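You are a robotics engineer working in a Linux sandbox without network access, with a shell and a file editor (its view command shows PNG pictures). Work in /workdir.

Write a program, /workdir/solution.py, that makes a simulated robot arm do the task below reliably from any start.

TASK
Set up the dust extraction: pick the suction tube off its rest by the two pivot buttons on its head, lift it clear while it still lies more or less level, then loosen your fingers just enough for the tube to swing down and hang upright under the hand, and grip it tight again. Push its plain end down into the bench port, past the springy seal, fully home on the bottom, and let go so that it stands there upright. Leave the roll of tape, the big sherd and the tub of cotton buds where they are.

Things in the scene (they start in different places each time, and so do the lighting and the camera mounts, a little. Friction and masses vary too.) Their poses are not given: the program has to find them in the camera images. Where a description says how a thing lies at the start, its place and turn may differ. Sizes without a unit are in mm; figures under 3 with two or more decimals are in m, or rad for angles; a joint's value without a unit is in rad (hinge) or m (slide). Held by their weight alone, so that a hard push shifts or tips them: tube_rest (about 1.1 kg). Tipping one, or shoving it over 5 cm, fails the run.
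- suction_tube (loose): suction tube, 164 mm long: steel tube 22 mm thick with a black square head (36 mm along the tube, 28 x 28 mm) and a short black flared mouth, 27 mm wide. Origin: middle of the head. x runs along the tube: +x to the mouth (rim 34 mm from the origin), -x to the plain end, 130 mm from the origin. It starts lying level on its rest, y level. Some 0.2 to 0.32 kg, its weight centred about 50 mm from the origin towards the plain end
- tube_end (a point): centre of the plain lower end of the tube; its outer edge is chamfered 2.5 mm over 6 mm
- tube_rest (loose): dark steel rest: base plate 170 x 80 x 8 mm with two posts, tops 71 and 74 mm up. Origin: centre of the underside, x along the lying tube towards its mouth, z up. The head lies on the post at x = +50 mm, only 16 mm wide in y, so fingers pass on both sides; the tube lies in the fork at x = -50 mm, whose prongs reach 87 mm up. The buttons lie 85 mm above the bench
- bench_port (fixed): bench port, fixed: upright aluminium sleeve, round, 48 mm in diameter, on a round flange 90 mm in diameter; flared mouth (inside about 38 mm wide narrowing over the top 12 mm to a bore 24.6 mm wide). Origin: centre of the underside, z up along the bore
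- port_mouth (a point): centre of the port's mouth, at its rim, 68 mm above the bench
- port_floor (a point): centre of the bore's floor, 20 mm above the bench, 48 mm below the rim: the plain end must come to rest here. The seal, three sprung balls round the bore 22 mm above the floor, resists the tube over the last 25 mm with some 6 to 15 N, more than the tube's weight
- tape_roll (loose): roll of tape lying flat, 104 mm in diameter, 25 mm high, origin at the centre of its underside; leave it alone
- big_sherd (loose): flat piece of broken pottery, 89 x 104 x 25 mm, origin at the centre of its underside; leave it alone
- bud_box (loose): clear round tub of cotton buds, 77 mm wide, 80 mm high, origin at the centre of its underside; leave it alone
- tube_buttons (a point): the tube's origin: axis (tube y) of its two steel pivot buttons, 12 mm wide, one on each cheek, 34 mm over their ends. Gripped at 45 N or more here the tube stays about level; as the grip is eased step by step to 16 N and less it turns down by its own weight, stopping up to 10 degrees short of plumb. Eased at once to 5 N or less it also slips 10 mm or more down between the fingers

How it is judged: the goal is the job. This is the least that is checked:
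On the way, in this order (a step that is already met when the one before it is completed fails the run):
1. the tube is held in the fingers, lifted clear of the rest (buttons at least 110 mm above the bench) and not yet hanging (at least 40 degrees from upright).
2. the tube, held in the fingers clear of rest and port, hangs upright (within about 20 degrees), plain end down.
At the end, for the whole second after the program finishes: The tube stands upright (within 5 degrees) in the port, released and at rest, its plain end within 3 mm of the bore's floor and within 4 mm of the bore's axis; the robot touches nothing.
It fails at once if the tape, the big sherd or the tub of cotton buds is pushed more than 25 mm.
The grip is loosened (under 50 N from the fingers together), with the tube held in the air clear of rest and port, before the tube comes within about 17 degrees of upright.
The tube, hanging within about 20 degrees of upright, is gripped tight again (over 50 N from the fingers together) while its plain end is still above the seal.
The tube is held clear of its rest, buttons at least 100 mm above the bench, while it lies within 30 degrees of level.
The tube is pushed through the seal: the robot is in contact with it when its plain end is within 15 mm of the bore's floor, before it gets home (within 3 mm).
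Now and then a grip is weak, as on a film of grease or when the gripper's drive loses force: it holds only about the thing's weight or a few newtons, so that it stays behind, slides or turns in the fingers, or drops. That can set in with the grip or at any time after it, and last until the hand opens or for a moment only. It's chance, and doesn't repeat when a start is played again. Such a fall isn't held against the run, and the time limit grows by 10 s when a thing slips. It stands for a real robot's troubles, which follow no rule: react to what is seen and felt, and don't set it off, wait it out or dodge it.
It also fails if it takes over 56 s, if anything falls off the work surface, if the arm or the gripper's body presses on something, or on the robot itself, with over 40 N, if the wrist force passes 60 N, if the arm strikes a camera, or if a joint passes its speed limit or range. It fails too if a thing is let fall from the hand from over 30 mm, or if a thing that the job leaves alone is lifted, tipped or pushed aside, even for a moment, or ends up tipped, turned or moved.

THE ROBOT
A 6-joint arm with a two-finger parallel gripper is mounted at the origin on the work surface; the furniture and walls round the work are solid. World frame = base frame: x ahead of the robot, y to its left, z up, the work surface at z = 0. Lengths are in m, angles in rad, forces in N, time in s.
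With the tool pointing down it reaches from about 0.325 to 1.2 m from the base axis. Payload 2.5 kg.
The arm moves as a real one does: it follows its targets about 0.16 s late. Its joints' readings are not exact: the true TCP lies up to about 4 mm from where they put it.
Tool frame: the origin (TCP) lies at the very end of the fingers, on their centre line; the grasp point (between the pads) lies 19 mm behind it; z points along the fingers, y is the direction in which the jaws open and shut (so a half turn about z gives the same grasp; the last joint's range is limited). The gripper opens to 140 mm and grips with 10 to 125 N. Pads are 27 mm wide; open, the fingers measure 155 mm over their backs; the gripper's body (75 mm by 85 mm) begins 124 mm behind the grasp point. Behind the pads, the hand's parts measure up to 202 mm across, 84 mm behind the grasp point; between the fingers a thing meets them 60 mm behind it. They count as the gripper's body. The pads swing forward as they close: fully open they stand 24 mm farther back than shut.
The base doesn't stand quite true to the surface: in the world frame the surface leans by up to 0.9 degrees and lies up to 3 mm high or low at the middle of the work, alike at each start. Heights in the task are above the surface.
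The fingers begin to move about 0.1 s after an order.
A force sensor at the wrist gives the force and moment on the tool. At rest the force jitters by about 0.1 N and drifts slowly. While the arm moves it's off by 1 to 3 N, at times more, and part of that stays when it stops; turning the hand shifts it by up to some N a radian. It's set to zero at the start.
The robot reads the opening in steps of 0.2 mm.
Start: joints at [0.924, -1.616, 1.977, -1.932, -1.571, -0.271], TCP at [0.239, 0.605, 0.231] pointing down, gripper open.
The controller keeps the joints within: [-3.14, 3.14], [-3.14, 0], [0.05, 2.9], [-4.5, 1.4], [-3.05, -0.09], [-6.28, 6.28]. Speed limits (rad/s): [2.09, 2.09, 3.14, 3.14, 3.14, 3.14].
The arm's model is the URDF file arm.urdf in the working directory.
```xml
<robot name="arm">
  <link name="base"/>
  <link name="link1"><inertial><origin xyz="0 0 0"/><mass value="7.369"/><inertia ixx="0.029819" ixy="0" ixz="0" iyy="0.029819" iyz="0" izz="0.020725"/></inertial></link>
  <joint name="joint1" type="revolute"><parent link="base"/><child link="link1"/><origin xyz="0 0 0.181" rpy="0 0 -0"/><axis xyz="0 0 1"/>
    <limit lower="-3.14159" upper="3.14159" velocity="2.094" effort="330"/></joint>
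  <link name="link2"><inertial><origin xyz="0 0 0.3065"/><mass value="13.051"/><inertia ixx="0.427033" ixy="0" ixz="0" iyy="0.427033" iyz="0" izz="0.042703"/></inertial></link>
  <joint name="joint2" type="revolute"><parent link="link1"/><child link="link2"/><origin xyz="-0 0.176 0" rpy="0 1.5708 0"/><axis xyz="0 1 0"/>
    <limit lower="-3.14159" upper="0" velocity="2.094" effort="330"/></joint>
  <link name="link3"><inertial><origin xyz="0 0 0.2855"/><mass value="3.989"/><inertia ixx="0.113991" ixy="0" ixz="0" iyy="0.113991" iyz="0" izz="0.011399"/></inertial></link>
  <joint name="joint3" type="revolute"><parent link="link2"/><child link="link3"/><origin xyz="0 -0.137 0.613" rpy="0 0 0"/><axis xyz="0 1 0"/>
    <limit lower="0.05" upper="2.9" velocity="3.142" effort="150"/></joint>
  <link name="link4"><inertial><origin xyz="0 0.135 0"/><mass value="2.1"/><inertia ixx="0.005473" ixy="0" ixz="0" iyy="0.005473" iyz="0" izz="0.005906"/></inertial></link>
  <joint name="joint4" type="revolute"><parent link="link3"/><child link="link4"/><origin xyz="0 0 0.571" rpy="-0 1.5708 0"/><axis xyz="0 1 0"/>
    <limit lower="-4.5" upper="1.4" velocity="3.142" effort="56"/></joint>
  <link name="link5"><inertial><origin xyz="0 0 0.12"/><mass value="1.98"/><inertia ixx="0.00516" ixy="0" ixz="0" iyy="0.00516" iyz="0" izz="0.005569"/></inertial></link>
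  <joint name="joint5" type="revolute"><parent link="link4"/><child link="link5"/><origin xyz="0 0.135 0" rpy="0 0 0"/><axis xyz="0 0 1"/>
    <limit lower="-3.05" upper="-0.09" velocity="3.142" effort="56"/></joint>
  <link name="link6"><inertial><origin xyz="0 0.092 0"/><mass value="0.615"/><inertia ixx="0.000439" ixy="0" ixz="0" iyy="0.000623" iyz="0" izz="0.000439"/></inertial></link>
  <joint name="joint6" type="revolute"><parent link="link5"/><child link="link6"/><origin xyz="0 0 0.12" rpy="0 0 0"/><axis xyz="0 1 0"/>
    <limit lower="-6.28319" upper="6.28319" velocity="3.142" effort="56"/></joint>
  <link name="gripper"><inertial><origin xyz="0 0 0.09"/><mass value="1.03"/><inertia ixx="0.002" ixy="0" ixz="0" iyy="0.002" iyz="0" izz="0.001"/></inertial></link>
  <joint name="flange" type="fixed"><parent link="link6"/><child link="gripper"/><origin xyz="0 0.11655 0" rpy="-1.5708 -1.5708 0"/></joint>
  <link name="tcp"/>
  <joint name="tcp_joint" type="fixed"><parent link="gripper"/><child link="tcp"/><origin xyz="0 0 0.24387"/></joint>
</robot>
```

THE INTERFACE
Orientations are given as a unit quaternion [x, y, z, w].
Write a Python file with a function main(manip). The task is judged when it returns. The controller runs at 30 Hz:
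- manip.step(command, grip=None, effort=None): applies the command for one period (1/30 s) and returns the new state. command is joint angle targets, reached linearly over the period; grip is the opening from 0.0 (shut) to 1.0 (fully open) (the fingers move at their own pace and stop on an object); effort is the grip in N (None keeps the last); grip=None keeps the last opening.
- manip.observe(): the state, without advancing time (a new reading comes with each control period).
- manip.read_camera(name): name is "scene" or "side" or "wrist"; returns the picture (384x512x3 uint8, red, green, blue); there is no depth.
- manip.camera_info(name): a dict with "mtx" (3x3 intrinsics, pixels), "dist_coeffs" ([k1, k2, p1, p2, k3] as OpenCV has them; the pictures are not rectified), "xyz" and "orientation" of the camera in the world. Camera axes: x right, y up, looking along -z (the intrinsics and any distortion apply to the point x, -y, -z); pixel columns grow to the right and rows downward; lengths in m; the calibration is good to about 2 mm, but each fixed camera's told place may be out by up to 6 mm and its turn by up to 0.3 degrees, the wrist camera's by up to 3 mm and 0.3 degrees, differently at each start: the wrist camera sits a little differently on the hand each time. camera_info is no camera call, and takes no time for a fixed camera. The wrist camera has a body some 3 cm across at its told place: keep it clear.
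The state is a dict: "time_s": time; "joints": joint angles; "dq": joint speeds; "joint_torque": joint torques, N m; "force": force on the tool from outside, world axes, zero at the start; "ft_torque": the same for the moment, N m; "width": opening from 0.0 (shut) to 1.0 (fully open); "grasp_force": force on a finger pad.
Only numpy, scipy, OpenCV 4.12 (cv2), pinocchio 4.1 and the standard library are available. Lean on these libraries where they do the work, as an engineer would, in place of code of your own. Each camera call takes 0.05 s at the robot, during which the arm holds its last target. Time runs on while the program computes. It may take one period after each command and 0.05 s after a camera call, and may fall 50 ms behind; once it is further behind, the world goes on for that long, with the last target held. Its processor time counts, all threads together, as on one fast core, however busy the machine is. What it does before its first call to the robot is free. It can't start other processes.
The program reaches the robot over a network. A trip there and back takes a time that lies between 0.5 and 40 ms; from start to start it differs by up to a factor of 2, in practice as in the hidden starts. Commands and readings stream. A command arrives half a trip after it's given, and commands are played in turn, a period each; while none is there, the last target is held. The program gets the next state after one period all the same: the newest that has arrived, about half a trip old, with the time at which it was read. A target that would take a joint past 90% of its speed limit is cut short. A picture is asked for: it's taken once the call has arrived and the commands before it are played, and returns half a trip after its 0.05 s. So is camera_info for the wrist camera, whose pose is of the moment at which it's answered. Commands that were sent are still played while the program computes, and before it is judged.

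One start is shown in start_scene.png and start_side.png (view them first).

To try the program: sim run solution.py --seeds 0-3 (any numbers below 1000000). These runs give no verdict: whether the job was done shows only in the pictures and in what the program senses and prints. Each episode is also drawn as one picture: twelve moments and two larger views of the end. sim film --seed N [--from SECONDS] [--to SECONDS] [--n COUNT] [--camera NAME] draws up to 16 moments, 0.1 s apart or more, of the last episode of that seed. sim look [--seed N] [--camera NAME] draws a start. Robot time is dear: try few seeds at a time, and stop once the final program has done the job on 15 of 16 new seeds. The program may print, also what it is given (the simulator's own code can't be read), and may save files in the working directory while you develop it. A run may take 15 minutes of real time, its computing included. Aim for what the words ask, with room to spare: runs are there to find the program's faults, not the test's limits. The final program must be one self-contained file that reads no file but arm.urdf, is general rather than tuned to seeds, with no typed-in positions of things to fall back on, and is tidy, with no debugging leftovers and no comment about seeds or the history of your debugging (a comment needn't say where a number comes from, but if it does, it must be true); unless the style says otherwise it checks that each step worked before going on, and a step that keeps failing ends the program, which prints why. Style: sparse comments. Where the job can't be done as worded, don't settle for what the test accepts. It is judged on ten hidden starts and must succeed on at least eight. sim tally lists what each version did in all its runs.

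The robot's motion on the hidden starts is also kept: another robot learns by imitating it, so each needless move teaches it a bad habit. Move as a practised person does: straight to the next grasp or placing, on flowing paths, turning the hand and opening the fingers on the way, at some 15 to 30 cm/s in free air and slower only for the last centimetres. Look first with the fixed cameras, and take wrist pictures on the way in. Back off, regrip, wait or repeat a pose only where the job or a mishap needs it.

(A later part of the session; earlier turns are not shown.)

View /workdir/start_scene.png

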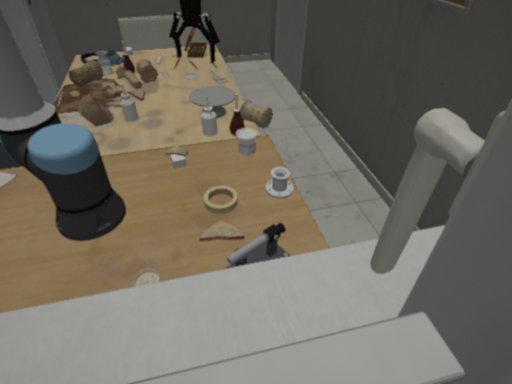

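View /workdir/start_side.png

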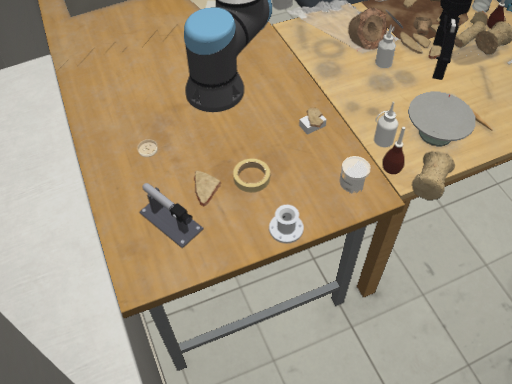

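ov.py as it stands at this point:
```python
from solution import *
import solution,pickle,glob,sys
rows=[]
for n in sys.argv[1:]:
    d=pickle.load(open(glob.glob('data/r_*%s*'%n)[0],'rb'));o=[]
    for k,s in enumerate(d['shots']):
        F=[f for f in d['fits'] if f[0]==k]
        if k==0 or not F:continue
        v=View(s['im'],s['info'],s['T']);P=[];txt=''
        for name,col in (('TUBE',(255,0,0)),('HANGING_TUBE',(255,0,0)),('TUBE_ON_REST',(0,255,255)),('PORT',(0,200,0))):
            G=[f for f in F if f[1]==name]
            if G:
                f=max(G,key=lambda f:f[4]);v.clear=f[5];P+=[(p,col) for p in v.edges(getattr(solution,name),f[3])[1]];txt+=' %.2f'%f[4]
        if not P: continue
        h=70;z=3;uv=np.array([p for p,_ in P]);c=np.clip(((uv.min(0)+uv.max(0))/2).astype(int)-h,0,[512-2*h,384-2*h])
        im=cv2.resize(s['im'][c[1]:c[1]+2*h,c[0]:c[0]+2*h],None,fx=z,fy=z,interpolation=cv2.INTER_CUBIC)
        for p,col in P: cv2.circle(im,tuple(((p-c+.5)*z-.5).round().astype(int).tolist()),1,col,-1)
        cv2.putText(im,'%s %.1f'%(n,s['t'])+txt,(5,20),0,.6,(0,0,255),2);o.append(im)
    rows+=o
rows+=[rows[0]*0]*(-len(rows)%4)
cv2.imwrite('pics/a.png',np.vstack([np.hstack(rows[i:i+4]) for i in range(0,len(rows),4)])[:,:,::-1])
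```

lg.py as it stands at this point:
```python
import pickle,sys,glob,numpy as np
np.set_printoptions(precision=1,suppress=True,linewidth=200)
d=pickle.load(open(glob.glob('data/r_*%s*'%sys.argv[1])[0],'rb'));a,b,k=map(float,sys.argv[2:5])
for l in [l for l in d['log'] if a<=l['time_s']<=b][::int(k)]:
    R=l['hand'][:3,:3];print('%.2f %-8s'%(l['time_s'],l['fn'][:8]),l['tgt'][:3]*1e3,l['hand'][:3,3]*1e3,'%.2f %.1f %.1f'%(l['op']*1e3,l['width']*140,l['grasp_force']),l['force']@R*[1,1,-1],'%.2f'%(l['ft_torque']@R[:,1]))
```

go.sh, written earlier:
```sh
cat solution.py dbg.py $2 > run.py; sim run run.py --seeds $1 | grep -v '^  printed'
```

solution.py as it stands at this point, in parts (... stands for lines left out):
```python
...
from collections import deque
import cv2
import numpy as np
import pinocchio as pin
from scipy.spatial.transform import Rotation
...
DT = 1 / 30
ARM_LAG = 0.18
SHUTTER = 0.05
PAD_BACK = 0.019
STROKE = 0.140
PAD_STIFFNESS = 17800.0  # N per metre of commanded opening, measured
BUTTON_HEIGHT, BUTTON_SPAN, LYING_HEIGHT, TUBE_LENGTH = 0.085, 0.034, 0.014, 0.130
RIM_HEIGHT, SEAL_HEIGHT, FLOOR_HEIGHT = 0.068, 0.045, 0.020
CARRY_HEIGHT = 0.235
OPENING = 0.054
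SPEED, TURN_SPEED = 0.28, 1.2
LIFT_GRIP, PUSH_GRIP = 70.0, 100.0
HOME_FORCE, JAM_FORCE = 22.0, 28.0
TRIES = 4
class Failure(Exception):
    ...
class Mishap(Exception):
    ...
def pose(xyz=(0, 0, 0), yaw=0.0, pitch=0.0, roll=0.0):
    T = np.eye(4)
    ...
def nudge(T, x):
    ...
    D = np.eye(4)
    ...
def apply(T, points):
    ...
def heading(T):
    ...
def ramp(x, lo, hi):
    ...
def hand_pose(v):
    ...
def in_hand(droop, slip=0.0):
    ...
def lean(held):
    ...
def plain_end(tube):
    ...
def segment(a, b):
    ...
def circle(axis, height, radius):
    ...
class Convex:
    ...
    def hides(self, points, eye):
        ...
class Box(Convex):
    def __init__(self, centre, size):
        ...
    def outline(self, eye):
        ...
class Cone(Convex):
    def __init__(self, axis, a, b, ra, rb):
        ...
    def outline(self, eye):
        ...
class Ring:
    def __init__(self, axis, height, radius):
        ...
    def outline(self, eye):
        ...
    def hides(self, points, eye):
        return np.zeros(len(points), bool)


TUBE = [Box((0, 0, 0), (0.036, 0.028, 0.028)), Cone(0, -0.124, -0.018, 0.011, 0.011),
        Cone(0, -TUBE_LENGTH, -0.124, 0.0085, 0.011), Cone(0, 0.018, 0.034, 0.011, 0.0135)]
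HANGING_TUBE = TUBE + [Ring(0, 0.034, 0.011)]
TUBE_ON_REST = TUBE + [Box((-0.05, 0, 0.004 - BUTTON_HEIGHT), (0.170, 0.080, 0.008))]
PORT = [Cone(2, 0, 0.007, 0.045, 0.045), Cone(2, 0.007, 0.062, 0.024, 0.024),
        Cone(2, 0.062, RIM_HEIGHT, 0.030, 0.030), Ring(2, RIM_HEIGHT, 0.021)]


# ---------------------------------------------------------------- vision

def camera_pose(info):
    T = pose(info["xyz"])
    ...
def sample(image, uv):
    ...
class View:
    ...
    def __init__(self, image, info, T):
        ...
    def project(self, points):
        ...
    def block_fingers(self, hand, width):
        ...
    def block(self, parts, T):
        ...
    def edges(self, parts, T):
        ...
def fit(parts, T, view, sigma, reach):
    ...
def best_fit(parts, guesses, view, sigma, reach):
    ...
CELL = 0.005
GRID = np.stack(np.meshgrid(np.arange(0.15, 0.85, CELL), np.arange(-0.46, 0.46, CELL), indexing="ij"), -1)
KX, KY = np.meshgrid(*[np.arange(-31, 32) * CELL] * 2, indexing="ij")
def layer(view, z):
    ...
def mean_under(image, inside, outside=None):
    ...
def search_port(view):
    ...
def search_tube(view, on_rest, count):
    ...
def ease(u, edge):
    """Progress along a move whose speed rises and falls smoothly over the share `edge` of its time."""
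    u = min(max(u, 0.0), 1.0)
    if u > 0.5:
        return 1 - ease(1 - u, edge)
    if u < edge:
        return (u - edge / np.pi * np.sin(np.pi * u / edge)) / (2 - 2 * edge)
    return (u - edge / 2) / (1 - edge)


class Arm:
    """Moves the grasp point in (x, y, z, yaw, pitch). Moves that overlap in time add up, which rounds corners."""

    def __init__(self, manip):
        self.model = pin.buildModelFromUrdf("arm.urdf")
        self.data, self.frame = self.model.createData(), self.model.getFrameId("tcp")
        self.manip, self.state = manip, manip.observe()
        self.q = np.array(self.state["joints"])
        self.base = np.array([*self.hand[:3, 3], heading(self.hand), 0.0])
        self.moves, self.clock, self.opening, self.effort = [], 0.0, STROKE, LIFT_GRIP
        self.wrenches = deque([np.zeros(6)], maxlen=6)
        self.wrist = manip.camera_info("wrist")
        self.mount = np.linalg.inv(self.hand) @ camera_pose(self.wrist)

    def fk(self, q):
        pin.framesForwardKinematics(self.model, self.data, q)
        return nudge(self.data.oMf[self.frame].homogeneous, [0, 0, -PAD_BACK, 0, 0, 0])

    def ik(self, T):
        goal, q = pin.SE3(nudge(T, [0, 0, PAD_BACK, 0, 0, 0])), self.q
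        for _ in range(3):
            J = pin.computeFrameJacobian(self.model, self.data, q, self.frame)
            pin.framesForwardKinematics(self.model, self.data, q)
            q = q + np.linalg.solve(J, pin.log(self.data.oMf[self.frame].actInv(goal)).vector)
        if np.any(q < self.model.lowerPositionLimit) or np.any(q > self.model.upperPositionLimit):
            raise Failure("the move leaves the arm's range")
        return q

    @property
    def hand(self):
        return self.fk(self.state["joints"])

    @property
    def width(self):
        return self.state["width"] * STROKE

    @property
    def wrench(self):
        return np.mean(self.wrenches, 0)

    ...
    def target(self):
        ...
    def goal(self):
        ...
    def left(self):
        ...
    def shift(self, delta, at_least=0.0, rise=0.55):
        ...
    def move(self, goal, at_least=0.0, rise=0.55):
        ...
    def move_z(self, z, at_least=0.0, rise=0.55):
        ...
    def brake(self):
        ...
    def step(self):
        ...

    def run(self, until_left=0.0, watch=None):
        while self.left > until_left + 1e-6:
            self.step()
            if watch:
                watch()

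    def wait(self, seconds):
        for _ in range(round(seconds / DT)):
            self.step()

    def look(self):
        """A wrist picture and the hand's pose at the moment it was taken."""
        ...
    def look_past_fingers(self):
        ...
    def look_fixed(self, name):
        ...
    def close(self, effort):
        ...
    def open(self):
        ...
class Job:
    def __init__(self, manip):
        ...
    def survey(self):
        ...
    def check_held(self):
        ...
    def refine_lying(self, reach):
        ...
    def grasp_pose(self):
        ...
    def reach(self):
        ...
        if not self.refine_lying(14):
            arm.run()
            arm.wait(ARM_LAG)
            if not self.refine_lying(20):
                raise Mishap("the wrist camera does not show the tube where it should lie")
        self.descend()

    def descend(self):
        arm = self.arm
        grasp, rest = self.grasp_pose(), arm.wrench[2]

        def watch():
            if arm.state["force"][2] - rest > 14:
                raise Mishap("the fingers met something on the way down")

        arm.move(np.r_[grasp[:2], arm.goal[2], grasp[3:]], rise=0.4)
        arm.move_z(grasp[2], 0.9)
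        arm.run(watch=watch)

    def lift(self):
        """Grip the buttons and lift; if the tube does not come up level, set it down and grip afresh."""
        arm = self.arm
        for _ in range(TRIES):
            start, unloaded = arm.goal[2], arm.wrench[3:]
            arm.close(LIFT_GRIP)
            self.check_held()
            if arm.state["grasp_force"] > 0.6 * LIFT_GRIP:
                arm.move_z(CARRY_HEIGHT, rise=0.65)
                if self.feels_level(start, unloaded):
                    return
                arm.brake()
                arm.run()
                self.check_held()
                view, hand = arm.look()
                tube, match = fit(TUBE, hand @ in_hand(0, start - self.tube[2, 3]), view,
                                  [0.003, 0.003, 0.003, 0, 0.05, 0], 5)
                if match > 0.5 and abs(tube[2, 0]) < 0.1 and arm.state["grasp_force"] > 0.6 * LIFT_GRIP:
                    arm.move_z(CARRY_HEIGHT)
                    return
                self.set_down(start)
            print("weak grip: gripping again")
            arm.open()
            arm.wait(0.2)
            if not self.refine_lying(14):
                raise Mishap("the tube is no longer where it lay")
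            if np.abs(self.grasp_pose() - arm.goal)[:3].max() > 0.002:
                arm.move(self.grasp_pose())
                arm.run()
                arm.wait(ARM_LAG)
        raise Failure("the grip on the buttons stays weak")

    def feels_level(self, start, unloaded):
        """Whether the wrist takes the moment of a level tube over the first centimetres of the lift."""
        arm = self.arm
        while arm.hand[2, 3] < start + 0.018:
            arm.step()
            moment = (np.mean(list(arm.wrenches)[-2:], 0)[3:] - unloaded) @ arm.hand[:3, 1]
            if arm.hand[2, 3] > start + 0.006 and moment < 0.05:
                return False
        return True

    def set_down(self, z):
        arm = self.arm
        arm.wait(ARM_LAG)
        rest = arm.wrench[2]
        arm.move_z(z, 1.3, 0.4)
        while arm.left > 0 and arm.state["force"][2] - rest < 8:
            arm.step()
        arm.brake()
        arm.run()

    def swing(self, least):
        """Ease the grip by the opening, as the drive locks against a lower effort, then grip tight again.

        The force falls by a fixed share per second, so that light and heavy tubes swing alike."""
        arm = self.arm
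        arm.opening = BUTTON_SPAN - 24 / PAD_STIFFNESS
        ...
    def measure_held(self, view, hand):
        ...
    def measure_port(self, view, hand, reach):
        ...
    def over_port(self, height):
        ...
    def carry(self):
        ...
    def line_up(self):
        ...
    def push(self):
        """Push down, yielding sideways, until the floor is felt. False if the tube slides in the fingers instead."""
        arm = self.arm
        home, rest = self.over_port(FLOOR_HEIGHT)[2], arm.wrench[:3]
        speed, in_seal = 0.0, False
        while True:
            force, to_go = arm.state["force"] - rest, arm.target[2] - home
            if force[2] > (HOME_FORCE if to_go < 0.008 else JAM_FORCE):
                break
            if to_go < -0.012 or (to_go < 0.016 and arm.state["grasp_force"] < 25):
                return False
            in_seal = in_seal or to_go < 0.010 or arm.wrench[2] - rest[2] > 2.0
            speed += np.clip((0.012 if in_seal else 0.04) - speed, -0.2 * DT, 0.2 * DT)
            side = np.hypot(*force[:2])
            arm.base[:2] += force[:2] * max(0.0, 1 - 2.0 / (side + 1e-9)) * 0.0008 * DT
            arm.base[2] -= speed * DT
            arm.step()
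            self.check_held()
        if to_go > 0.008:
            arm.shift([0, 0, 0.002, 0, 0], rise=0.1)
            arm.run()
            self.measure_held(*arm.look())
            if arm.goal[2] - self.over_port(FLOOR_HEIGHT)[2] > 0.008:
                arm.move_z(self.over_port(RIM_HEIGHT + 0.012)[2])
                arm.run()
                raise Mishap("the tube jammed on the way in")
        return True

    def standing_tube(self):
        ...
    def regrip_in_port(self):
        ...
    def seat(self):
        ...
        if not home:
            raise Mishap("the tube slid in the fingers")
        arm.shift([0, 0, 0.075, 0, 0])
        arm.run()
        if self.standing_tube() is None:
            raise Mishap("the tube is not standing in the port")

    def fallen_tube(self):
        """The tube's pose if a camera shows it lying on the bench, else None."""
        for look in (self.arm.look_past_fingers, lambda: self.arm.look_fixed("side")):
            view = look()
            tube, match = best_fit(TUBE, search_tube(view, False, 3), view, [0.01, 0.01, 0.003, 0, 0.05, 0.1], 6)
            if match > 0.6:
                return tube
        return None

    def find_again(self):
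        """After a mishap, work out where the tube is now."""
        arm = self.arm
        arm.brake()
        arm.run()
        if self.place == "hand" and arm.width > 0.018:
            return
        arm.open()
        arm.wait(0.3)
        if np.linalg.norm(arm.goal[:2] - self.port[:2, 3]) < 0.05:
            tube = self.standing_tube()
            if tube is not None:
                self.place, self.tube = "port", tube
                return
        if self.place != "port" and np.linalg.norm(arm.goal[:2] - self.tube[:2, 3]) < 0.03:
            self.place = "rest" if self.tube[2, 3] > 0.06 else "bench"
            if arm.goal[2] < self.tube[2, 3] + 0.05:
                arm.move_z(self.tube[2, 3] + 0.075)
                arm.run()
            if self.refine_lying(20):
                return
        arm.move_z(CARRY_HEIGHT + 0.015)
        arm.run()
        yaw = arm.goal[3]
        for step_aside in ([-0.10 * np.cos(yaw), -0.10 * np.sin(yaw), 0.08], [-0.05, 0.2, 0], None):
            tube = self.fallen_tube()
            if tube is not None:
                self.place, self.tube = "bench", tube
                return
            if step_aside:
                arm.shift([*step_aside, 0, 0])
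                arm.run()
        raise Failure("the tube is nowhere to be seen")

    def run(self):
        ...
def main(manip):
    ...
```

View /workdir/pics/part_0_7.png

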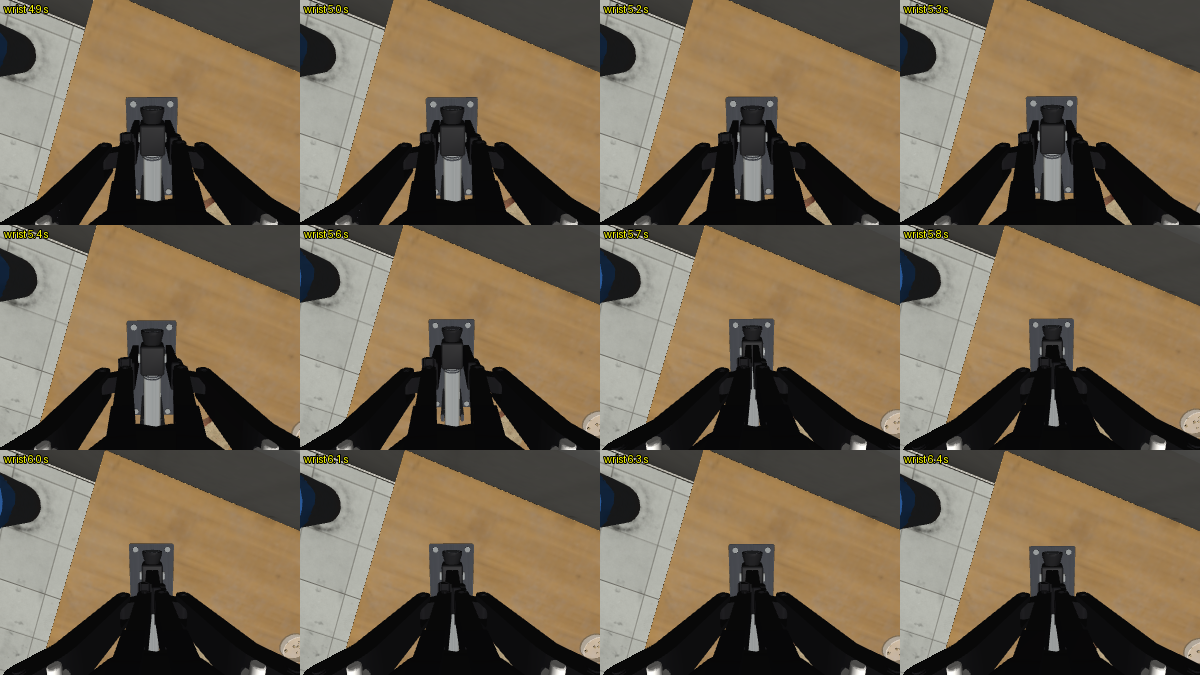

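```bash
cd /workdir; cat > ed.py <<'E'
s=open('solution.py').read()
def between(a,b,new):
    global s
    i=s.index(a);j=s.index(b,i);s=s[:i]+new+s[j:]
def rep(a,b):
    global s
    assert s.count(a)==1,a
    s=s.replace(a,b)
def save(): open('solution.py','w').write(s)
E
python - <<'E'
exec(open('ed.py').read())
between("    def lift(self):","    def swing",'''    def lift(self):
        """Grip the buttons and lift; if the tube does not come up level, set it down and grip afresh."""
        arm = self.arm
        for _ in range(TRIES):
            start, unloaded = arm.goal[2], arm.wrench[3:]
            arm.close(LIFT_GRIP)
            self.check_held()
            if arm.firm:
                arm.move_z(CARRY_HEIGHT, rise=0.65)
                if self.feels_level(start, unloaded):
                    return
                arm.brake()
                arm.run()
                arm.wait(ARM_LAG)
                tube = self.raised_tube(arm.goal[2] - start)
                raised = tube[2, 3] - self.tube[2, 3]
                if arm.firm and abs(tube[2, 0]) < 0.08 and abs(arm.goal[2] - start - raised) < 0.006 < raised:
                    arm.move_z(CARRY_HEIGHT)
                    return
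                if raised > 0.008:
                    arm.shift([0, 0, 0.004 - raised, 0, 0], 0.8)
                    arm.run_guarded(6)
            print("weak grip: gripping again")
            arm.open()
            arm.wait(0.2)
            if not self.refine_lying(14):
                raise Mishap("the tube is no longer where it lay")
            if np.abs(self.grasp_pose() - arm.goal)[:3].max() > 0.003:
                self.descend()
        raise Failure("the grip on the buttons stays weak")

    def feels_level(self, start, unloaded):
        """Whether the grip stays firm and the wrist takes the moment of a level tube as the lift begins."""
        arm = self.arm
        while arm.hand[2, 3] < start + 0.018:
            arm.step()
            moment = (np.mean(list(arm.wrenches)[-2:], 0)[3:] - unloaded) @ arm.hand[:3, 1]
            if not arm.firm or (arm.hand[2, 3] > start + 0.006 and moment < 0.05):
                return False
        return True

    def raised_tube(self, rise):
        """The tube's pose after the hand rose by `rise`: level, or propped on its plain end, or left lying."""
        if self.arm.width < 0.018:
            return self.tube
        prop = 0.1 if self.place == "rest" else TUBE_LENGTH
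        guesses = [pose([0, 0, h]) @ self.tube @ pose(pitch=-droop)
                   for h in np.linspace(0, rise, 6) for droop in (0, np.arctan(h / prop))]
        view, _ = self.arm.look()
        tube, match = best_fit(TUBE, guesses, view, [0.003, 0.003, 0.003, 0, 0.05, 0], 5)
        return tube if match > 0.4 else self.tube

''')
between("    def descend(self):","    def lift",'''    def descend(self):
        arm, grasp = self.arm, self.grasp_pose()
        arm.move(np.r_[grasp[:2], arm.goal[2], grasp[3:]], rise=0.4)
        arm.move_z(grasp[2], 0.9)
        if not arm.run_guarded(12):
            raise Mishap("the fingers met something on the way down")

''')
rep('''    def wait(self, seconds):''','''    def run_guarded(self, limit):
        """Finish the moves, unless the force rises by `limit`: then stop where the hand is and return False."""
        rest = self.wrench[:3]
        while self.left > 1e-6:
            self.step()
            if np.linalg.norm(self.state["force"] - rest) > limit:
                self.base, self.moves = np.r_[self.hand[:3, 3] + [0, 0, 0.001], self.target[3:]], []
                self.step()
                return False
        return True

    def wait(self, seconds):''')
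rep('''    @property
    def wrench(self):''','''    @property
    def firm(self):
        return self.state["grasp_force"] > 0.6 * self.effort

    @property
    def wrench(self):''')
rep('''(to_go < 0.016 and arm.state["grasp_force"] < 25)''','''(to_go < 0.016 and not arm.firm)''')
rep("Cone(2, 0, 0.007, 0.045, 0.045)","Cone(2, 0, 0.007, 0.0454, 0.0454)")
save()
E
cat > inj.py <<'E'
def _inject():
    st=Arm.step;op=Arm.open;S=dict(t0=None,over=False)
    def step(self):
        if S['t0'] is None and self.state['grasp_force']>60: S['t0']=self.state['time_s']
        if S['t0'] is not None and not S['over'] and WHEN<self.state['time_s']-S['t0']<WHEN+DUR:
            S['on']=True;o=self.opening;self.opening=GAP;st(self);self.opening=o
        else: st(self)
    def opn(self):
        if S.get('on'): S['over']=True
        op(self)
    Arm.step=step;Arm.open=opn
_wrap('fallen_tube',lambda s,r:None if r is None else '%s %.0f'%(r[:3,3]*1e3,np.degrees(heading(r))))
_wrap('raised_tube',lambda s,r:'%s %.2f hand %.1f'%(r[:3,3]*1e3,r[2,0],s.arm.hand[2,3]*1e3))
_wrap('lift',lambda s,r:'w %.1f'%(s.arm.width*1e3))
E
(cat inj.py; echo 'WHEN,DUR,GAP=2.4,0.3,0.045') > i1.py;  bash go.sh 7 ; bash go.sh 5-6 i1.py
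```

```text
seed 7: ran (13.49 s, 0.25 s of it while the program computed)
  peaks (forces smoothed over 0.04 s; joint_speed as a share of its limit): {'wrist_N': 33.14, 'joint_speed': 0.31}
    0.00 survey [ 558.  -188.8   85. ] -54 port [535.9 211.1   0. ] m=0.79/3
    3.81 refine_lying [ 560.5 -189.6   80.9] -53.9 m=0.83/2
    7.90 measure_held [-2.1 -0.6  2.7] lean 2.1 m=0.85/12
    7.90 measure_port [540.7 210.7  -4. ] m=0.61/1
    8.73 measure_held [-2.4 -0.6  3.6] lean 2.2 m=0.78/1
    8.73 measure_port [540.4 210.8  -3.5] m=0.66/1
    11.10 push True tip-floor [ 0.9 -0.  -2.5] F [-4.8 -2.1 21.4] m=0.00/0
    12.19 standing_tube tip-floor [-2.6  2.5 -2.2] tilt [ 1.2 -1. ] m=0.72/4
    done: the tube stands home in the port
    data/r_1799213831_1810.pkl
seed 7 drawn, picture: /workdir/pics/film_27_7.png
1 run
seed 5: ran (14.46 s, 0.8 s of it while the program computed)
  peaks (forces smoothed over 0.04 s; joint_speed as a share of its limit): {'wrist_N': 11.58, 'joint_speed': 0.33}
    0.00 survey [ 530.9 -249.2   85. ] -37 port [545.1 198.1   0. ] m=0.77/3
    3.94 refine_lying [ 534.1 -250.4   80.1] -36.9 m=0.80/2
    5.64 lift w 31.0 m=0.00/0
    the tube has left the fingers
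    9.20 standing_tube None m=0.34/4
    9.89 fallen_tube None m=0.32/6
    11.24 fallen_tube None m=0.52/6
    12.86 fallen_tube None m=0.32/6
    gave up: the tube is nowhere to be seen
    data/r_1799213852_1833.pkl
seed 6: ran (13.31 s, 1.04 s of it while the program computed)
  peaks (forces smoothed over 0.04 s; joint_speed as a share of its limit): {'wrist_N': 26.01, 'joint_speed': 0.25}
    0.00 survey [588.9 137.8  85. ] -12 port [ 600.  -146.8    0. ] m=0.86/3
    2.80 refine_lying [582.9 132.7  83.8] -11.4 m=0.76/2
    4.50 lift w 30.7 m=0.00/0
    6.99 measure_held [-0.8 -3.1 34.4] lean -2.7 m=0.61/83
    6.99 measure_port [ 599.4 -151.7   -0.4] m=0.63/1
    8.19 measure_held [-0.7 -2.9 33.6] lean -3.0 m=0.59/84
    8.19 measure_port [ 599.6 -151.6   -0.1] m=0.65/1
    10.82 push True tip-floor [ 1.2 -0.8  5.2] F [-1.  -0.1 19.5] m=0.00/0
    11.95 standing_tube tip-floor [ 1.2 -7.4  0.3] tilt [-0.8  0.5] m=0.57/4
    done: the tube stands home in the port
    data/r_1799213856_1834.pkl
seed 5 drawn, picture: /workdir/pics/film_29_5.png
seed 6 drawn, picture: /workdir/pics/film_29_6.png
2 run
```

View /workdir/pics/film_29_5.png

```bash
cd /workdir; python ov.py _1834 _1833; python lg.py _1834 6 11 3
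```

View /workdir/pics/a.png

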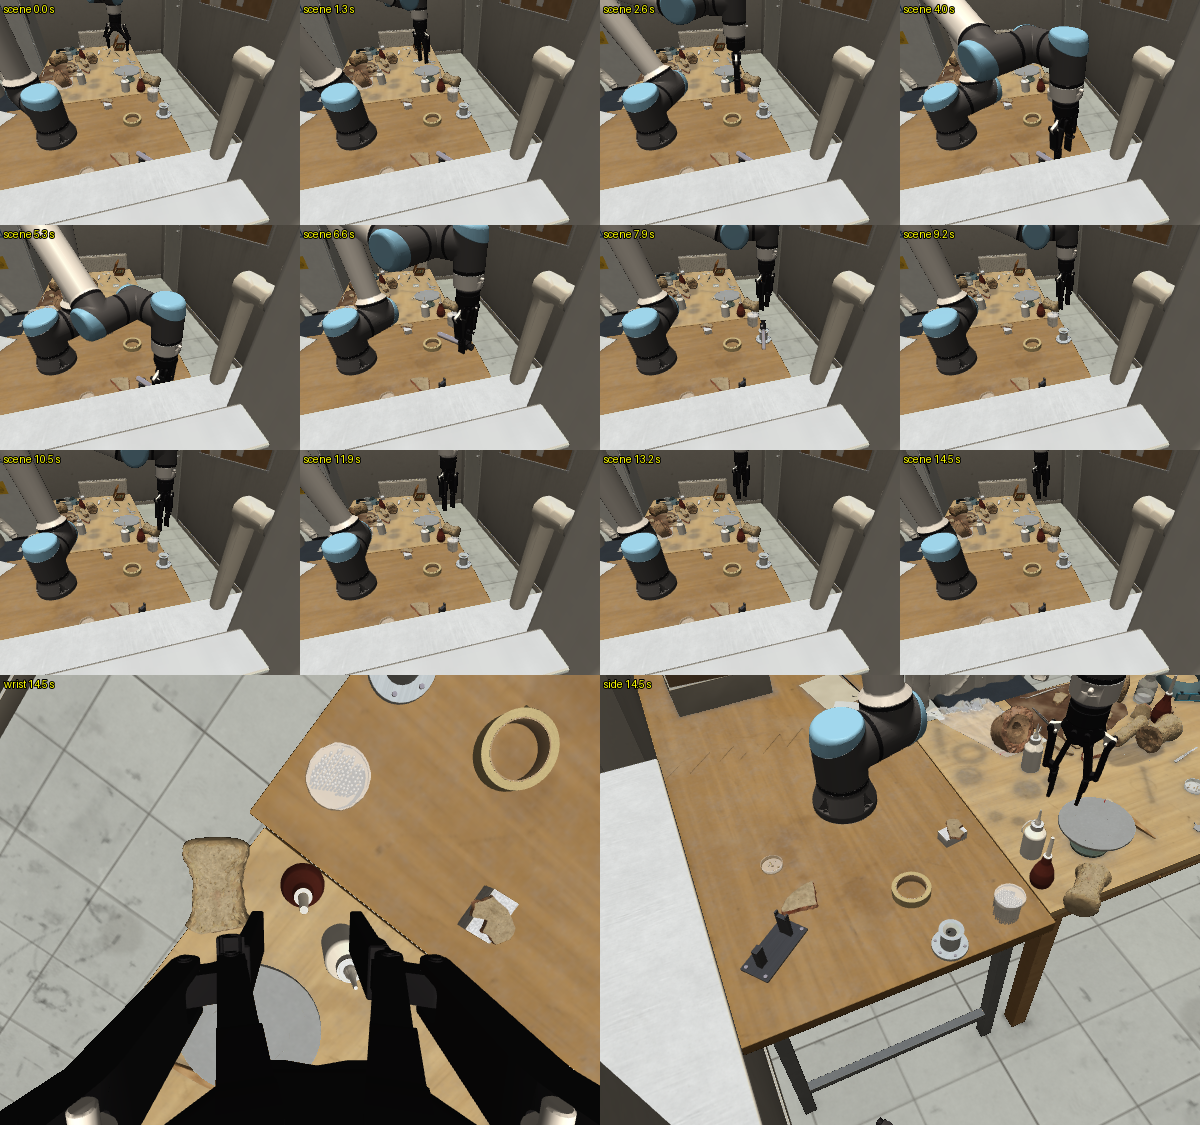

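```text
6.00 swing    [595.1 -66.1 235. ] [593.3 -36.5 234.7] 33.60 33.7 7.3 [-0.3  0.1 -2.9] -0.19
6.10 swing    [596.2 -84.6 235. ] [594.5 -55.1 234.8] 33.64 33.7 6.5 [-0.4  0.8 -2.2] 0.02
6.20 swing    [ 597.3 -102.2  235. ] [595.6 -73.6 234.7] 33.64 33.7 5.8 [-0.   0.2 -2.3] 0.18
6.30 swing    [ 598.2 -117.7  235. ] [596.7 -91.6 234.7] 33.64 33.7 5.7 [ 0.4  0.7 -2.8] 0.10
6.40 swing    [ 599. -130.  235.] [ 597.7 -108.   234.7] 45.00 33.7 5.7 [-0.2  0.6 -2.8] -0.06
6.50 swing    [ 599.5 -138.7  235. ] [ 598.6 -121.9  234.9] 45.00 43.9 0.0 [ 0.3  0.7 -0. ] 0.04
6.60 swing    [ 599.9 -143.9  235. ] [ 599.3 -132.6  235. ] 45.00 45.0 2.0 [ 1.1  3.  -0.3] 0.31
6.70 swing    [ 600.  -146.2  235. ] [ 599.7 -139.9  235. ] 0.00 45.0 0.0 [ 0.4  0.7 -0.4] 0.03
6.80 swing    [ 600.  -146.8  235. ] [ 599.9 -144.1  235. ] 0.00 33.1 0.1 [0.5 1.5 0.5] 0.02
6.90 swing    [ 600.  -146.8  235. ] [ 600.5 -146.2  235.7] 0.00 20.2 118.7 [1.5 2.1 5. ] 0.42
7.50 line_up  [ 600.  -146.9  235.1] [ 600.4 -147.1  235.6] 0.00 20.2 119.9 [1.1 0.8 4.8] 0.37
7.60 line_up  [ 599.9 -147.5  235.7] [ 600.4 -147.1  235.6] 0.00 20.2 119.9 [1.2 0.7 4.1] 0.36
7.70 line_up  [ 599.4 -149.1  237.5] [ 600.2 -147.4  235.8] 0.00 20.2 119.7 [ 1.  -0.4  0.5] 0.27
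7.80 line_up  [ 598.8 -151.5  240. ] [ 599.5 -148.4  236.5] 0.00 20.1 119.2 [ 0.3  0.2 -3. ] -0.00
7.90 line_up  [ 598.2 -153.7  242.3] [ 598.9 -150.2  238.4] 0.00 20.1 119.2 [ 0.3  0.4 -2.7] -0.03
8.00 line_up  [ 597.9 -155.   243.7] [ 598.4 -152.3  240.6] 0.00 20.1 119.2 [ 0.4  0.6 -2.9] -0.08
8.10 line_up  [ 597.8 -155.4  244. ] [ 598.  -154.   242.4] 0.00 20.1 119.1 [-0.1  0.9 -2.7] -0.13
8.65 push     [ 597.8 -155.4  243.4] [ 597.6 -155.3  243.8] 0.00 20.1 119.1 [ 0.2  0.3 -2.8] -0.14
8.75 push     [ 597.7 -155.6  240.7] [ 597.6 -155.3  243.3] 0.00 20.1 119.2 [ 0.2  0.4 -2.4] -0.12
8.85 push     [ 597.7 -155.7  236.7] [ 597.6 -155.4  241.6] 0.00 20.1 119.2 [ 0.2  0.5 -2.2] -0.14
8.95 push     [ 597.7 -155.7  232.7] [ 597.6 -155.5  238.4] 0.00 20.1 119.1 [-0.1  0.2 -2.5] -0.15
9.05 push     [ 597.7 -155.7  228.7] [ 597.5 -155.6  234.7] 0.00 20.1 119.1 [ 0.3  0.6 -2.5] -0.16
9.15 push     [ 597.7 -155.7  224.7] [ 597.5 -155.6  230.7] 0.00 20.1 119.1 [ 0.   0.4 -2.5] -0.14
9.25 push     [ 597.7 -155.7  220.7] [ 597.5 -155.6  226.8] 0.00 20.1 119.1 [ 0.2  0.9 -2.7] -0.16
9.35 push     [ 597.7 -155.7  216.7] [ 597.5 -155.6  222.8] 0.00 20.1 119.1 [ 0.6  0.4 -3. ] -0.15
9.45 push     [ 597.7 -155.7  212.7] [ 597.5 -155.6  218.8] 0.00 20.1 118.9 [ 0.6  1.3 -2.2] 0.02
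9.55 push     [ 597.7 -155.7  208.7] [ 597.6 -155.7  214.9] 0.00 20.1 118.8 [ 0.5  1.5 -2.4] 0.04
9.65 push     [ 597.7 -155.7  204.7] [ 597.6 -155.7  210.9] 0.00 20.1 118.8 [ 0.8  1.5 -2.6] 0.06
9.75 push     [ 597.7 -155.7  200.7] [ 597.7 -155.8  207. ] 0.00 20.1 119.2 [0.7 2.7 1. ] 0.11
9.85 push     [ 597.7 -155.7  197.4] [ 597.8 -155.9  203.3] 0.00 20.1 119.5 [0.3 1.3 0.7] -0.00
9.95 push     [ 597.7 -155.7  195.9] [ 597.8 -155.8  199.6] 0.00 20.1 119.5 [0.7 1.7 0.2] 0.09
10.05 push     [ 597.7 -155.7  194.7] [ 597.7 -155.8  197.2] 0.00 20.1 119.5 [0.7 1.3 0.9] 0.07
10.15 push     [ 597.7 -155.7  193.5] [ 597.8 -155.8  195.6] 0.00 20.1 119.6 [0.8 1.4 1.6] 0.06
10.25 push     [ 597.7 -155.7  192.3] [ 597.8 -155.8  194.4] 0.00 20.1 119.4 [0.9 1.5 0.3] 0.09
10.35 push     [ 597.7 -155.7  191.1] [ 597.8 -155.8  193.1] 0.00 20.1 119.4 [0.5 1.4 0.1] 0.06
10.45 push     [ 597.7 -155.7  189.9] [ 597.8 -155.8  191.9] 0.00 20.1 119.7 [0.5 1.4 1.5] 0.05
10.55 push     [ 597.7 -155.7  188.7] [ 597.8 -155.8  190.7] 0.00 20.1 119.6 [0.8 1.3 1.5] 0.06
10.65 push     [ 597.7 -155.7  187.5] [ 597.8 -155.8  189.5] 0.00 20.1 119.5 [0.7 1.8 1. ] 0.06
10.75 push     [ 597.7 -155.7  186.3] [ 598.1 -156.   188.8] 0.00 20.1 122.0 [ 0.2  1.  11.9] -0.14
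10.85 seat     [ 597.7 -155.7  185.5] [ 598.8 -156.4  188.6] 54.00 20.1 124.7 [ 0.2  0.2 23.1] -0.32
10.95 seat     [ 597.7 -155.7  185.5] [ 599.2 -156.6  188.2] 54.00 24.5 51.4 [-0.9 -0.9 18.8] -0.44
```

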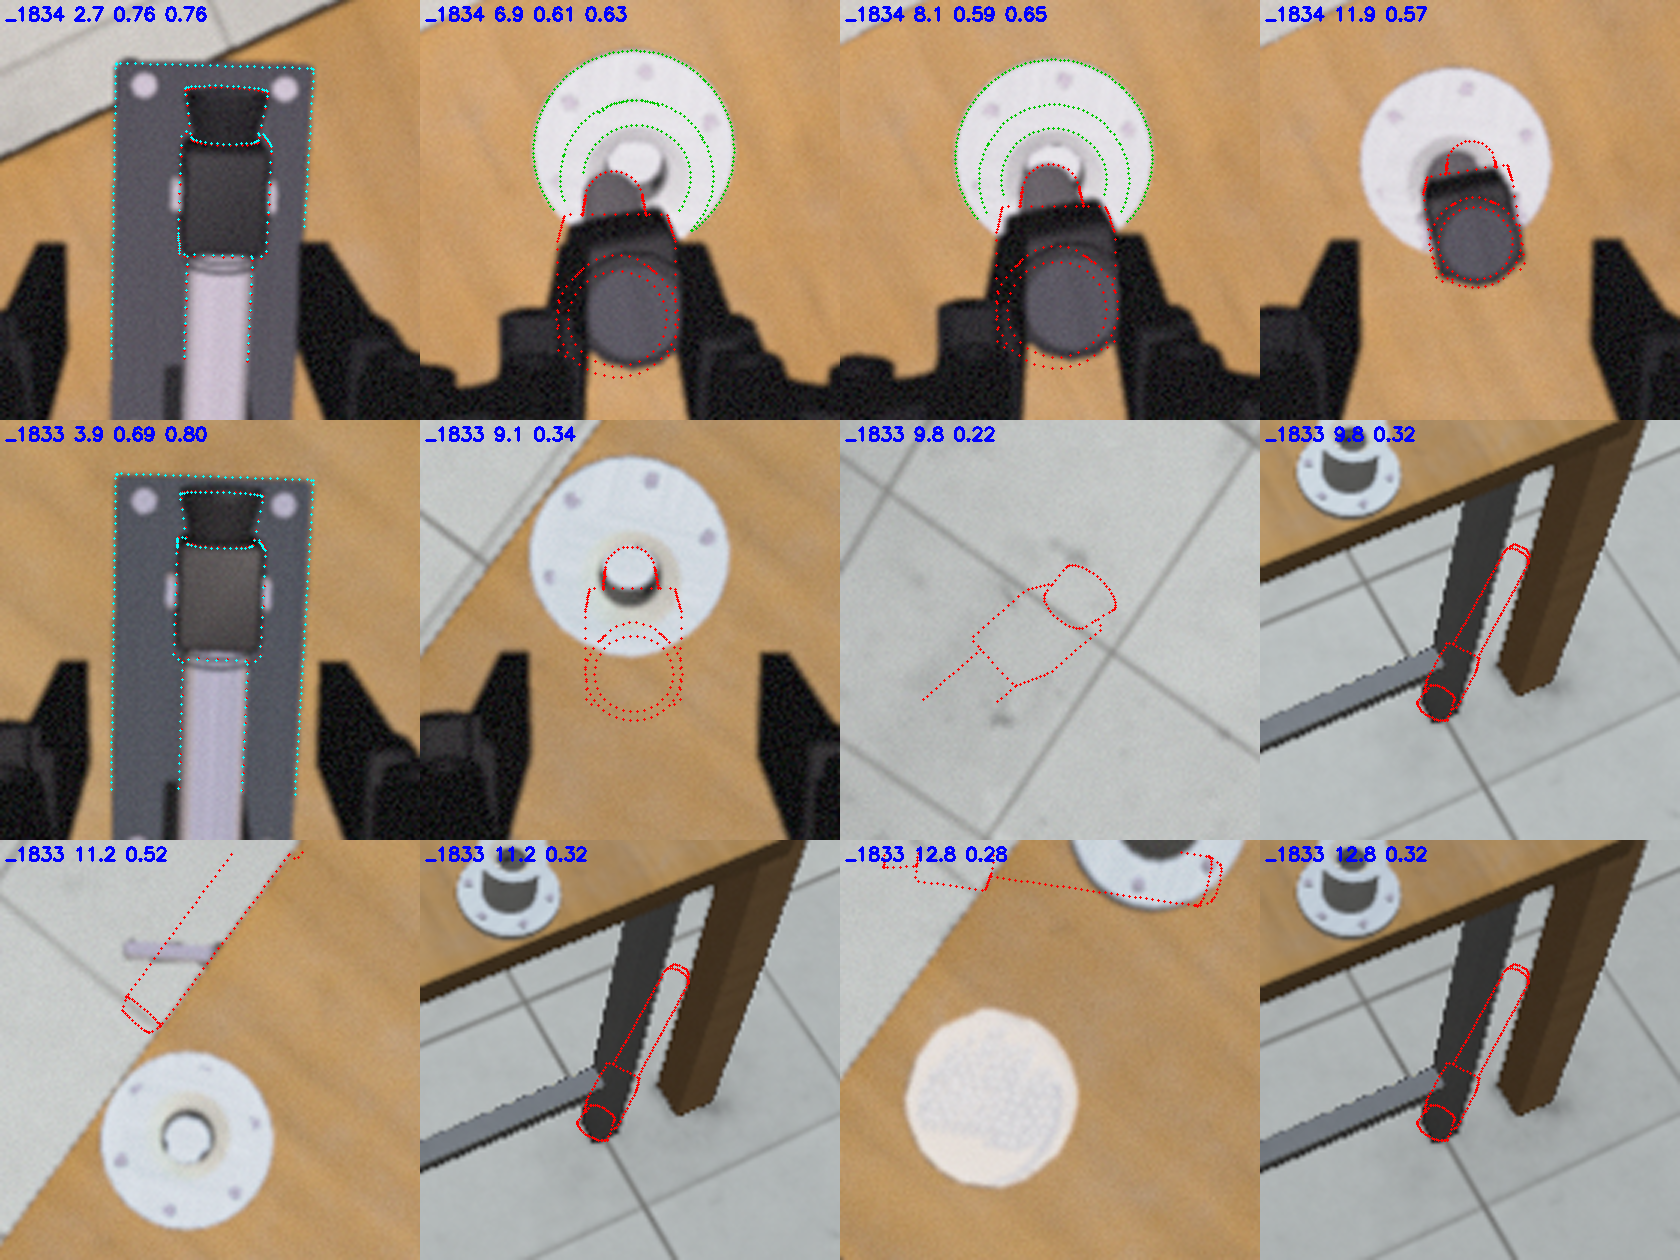

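```bash
cd /workdir; (cat inj.py; echo 'WHEN,DUR,GAP=1.75,0.5,0.040') > i1.py;  bash go.sh 7-9 i1.py
```

```text
seed 7: ran (20.99 s, 0.43 s of it while the program computed)
  peaks (forces smoothed over 0.04 s; joint_speed as a share of its limit): {'wrist_N': 32.57, 'joint_speed': 0.31}
    0.00 survey [ 558.  -188.8   85. ] -54 port [535.9 211.1   0. ] m=0.79/3
    3.76 refine_lying [ 560.5 -189.7   81.1] -53.9 m=0.83/2
    5.46 lift w 31.0 m=0.00/0
    the tube has left the fingers
    8.78 standing_tube None m=0.33/4
    9.48 fallen_tube [577.1  23.9  13.4] -49 m=0.78/3
    10.90 refine_lying [577.2  24.8  10.5] -48.6 m=0.72/1
    12.67 lift w 30.0 m=0.00/0
    15.30 measure_held [-0.  -0.7 11.4] lean -6.2 m=0.72/24
    15.30 measure_port [540.5 210.7  -3.7] m=0.60/1
    16.18 measure_held [-0.3 -0.7 12.5] lean -6.1 m=0.75/1
    16.18 measure_port [540.9 210.2  -3.1] m=0.62/1
    18.54 push True tip-floor [ 1.1 -0.1 -1.8] F [-5.1 -2.7 22.3] m=0.00/0
    19.63 standing_tube tip-floor [-0.9  0.8 -1.8] tilt [ 0.4 -0.1] m=0.66/4
    done: the tube stands home in the port
    data/r_1799213905_1920.pkl
seed 8: ran (25.72 s, 1.1 s of it while the program computed)
  peaks (forces smoothed over 0.04 s; joint_speed as a share of its limit): {'wrist_N': 11.86, 'joint_speed': 0.28}
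    0.00 survey [570.3 237.7  85. ] 26 port [ 540.3 -104.3    0. ] m=0.79/3
    2.52 refine_lying [570.  241.7  79.5] 26.3 m=0.83/2
    4.22 lift w 31.1 m=0.00/0
    the tube has left the fingers
    7.55 standing_tube None m=0.38/4
    8.25 fallen_tube [644.2  32.7  12.9] 12 m=0.79/3
    9.60 refine_lying [641.8  32.6  11.5] 12.3 m=0.56/1
    11.40 lift w 25.5 m=0.00/0
    the tube has left the fingers
    14.06 standing_tube None m=0.32/4
    14.75 fallen_tube [660.1  27.1  12.2] 4 m=0.70/3
    15.98 refine_lying [658.   27.4  10.6] 4.5 m=0.62/1
    17.78 lift w 25.4 m=0.00/0
    the tube has left the fingers
    20.44 standing_tube None m=0.34/4
    21.13 fallen_tube None m=0.36/6
    22.49 fallen_tube None m=0.39/6
    24.12 fallen_tube None m=0.42/6
    gave up: the tube is nowhere to be seen
    data/r_1799213912_1921.pkl
seed 9: ran (21.67 s, 0.78 s of it while the program computed)
  peaks (forces smoothed over 0.04 s; joint_speed as a share of its limit): {'wrist_N': 36.21, 'joint_speed': 0.4}
    0.00 survey [ 537.  -193.9   85. ] -4 port [519.7 165.5   0. ] m=0.81/3
    3.77 refine_lying [ 537.7 -196.    81.9] -4.3 m=0.85/2
    5.47 lift w 31.0 m=0.00/0
    the tube has left the fingers
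    8.79 standing_tube None m=0.32/4
    9.48 fallen_tube [604.1 132.5  12.7] 64 m=0.67/3
    11.22 refine_lying [603.9 134.9   9.9] 63.8 m=0.67/1
    12.98 lift w 30.2 m=0.00/0
    15.62 measure_held [-1.3  1.1 15.2] lean -12.1 m=0.58/83
    15.62 measure_port [525.4 165.   -3.8] m=0.55/1
    16.77 measure_held [1.7 1.2 6.6] lean -12.8 m=0.62/13
    16.77 measure_port [525.6 165.8  -3.4] m=0.66/1
    19.23 push True tip-floor [0.7 0.2 5.5] F [-7.6  2.  22.4] m=0.00/0
    20.32 standing_tube tip-floor [ 0.6  0.3 -1.7] tilt [-0.5 -0.1] m=0.62/4
    done: the tube stands home in the port
    data/r_1799213908_1919.pkl
seed 7 drawn, picture: /workdir/pics/film_32_7.png
seed 8 drawn, picture: /workdir/pics/film_32_8.png
seed 9 drawn, picture: /workdir/pics/film_32_9.png
3 run
```

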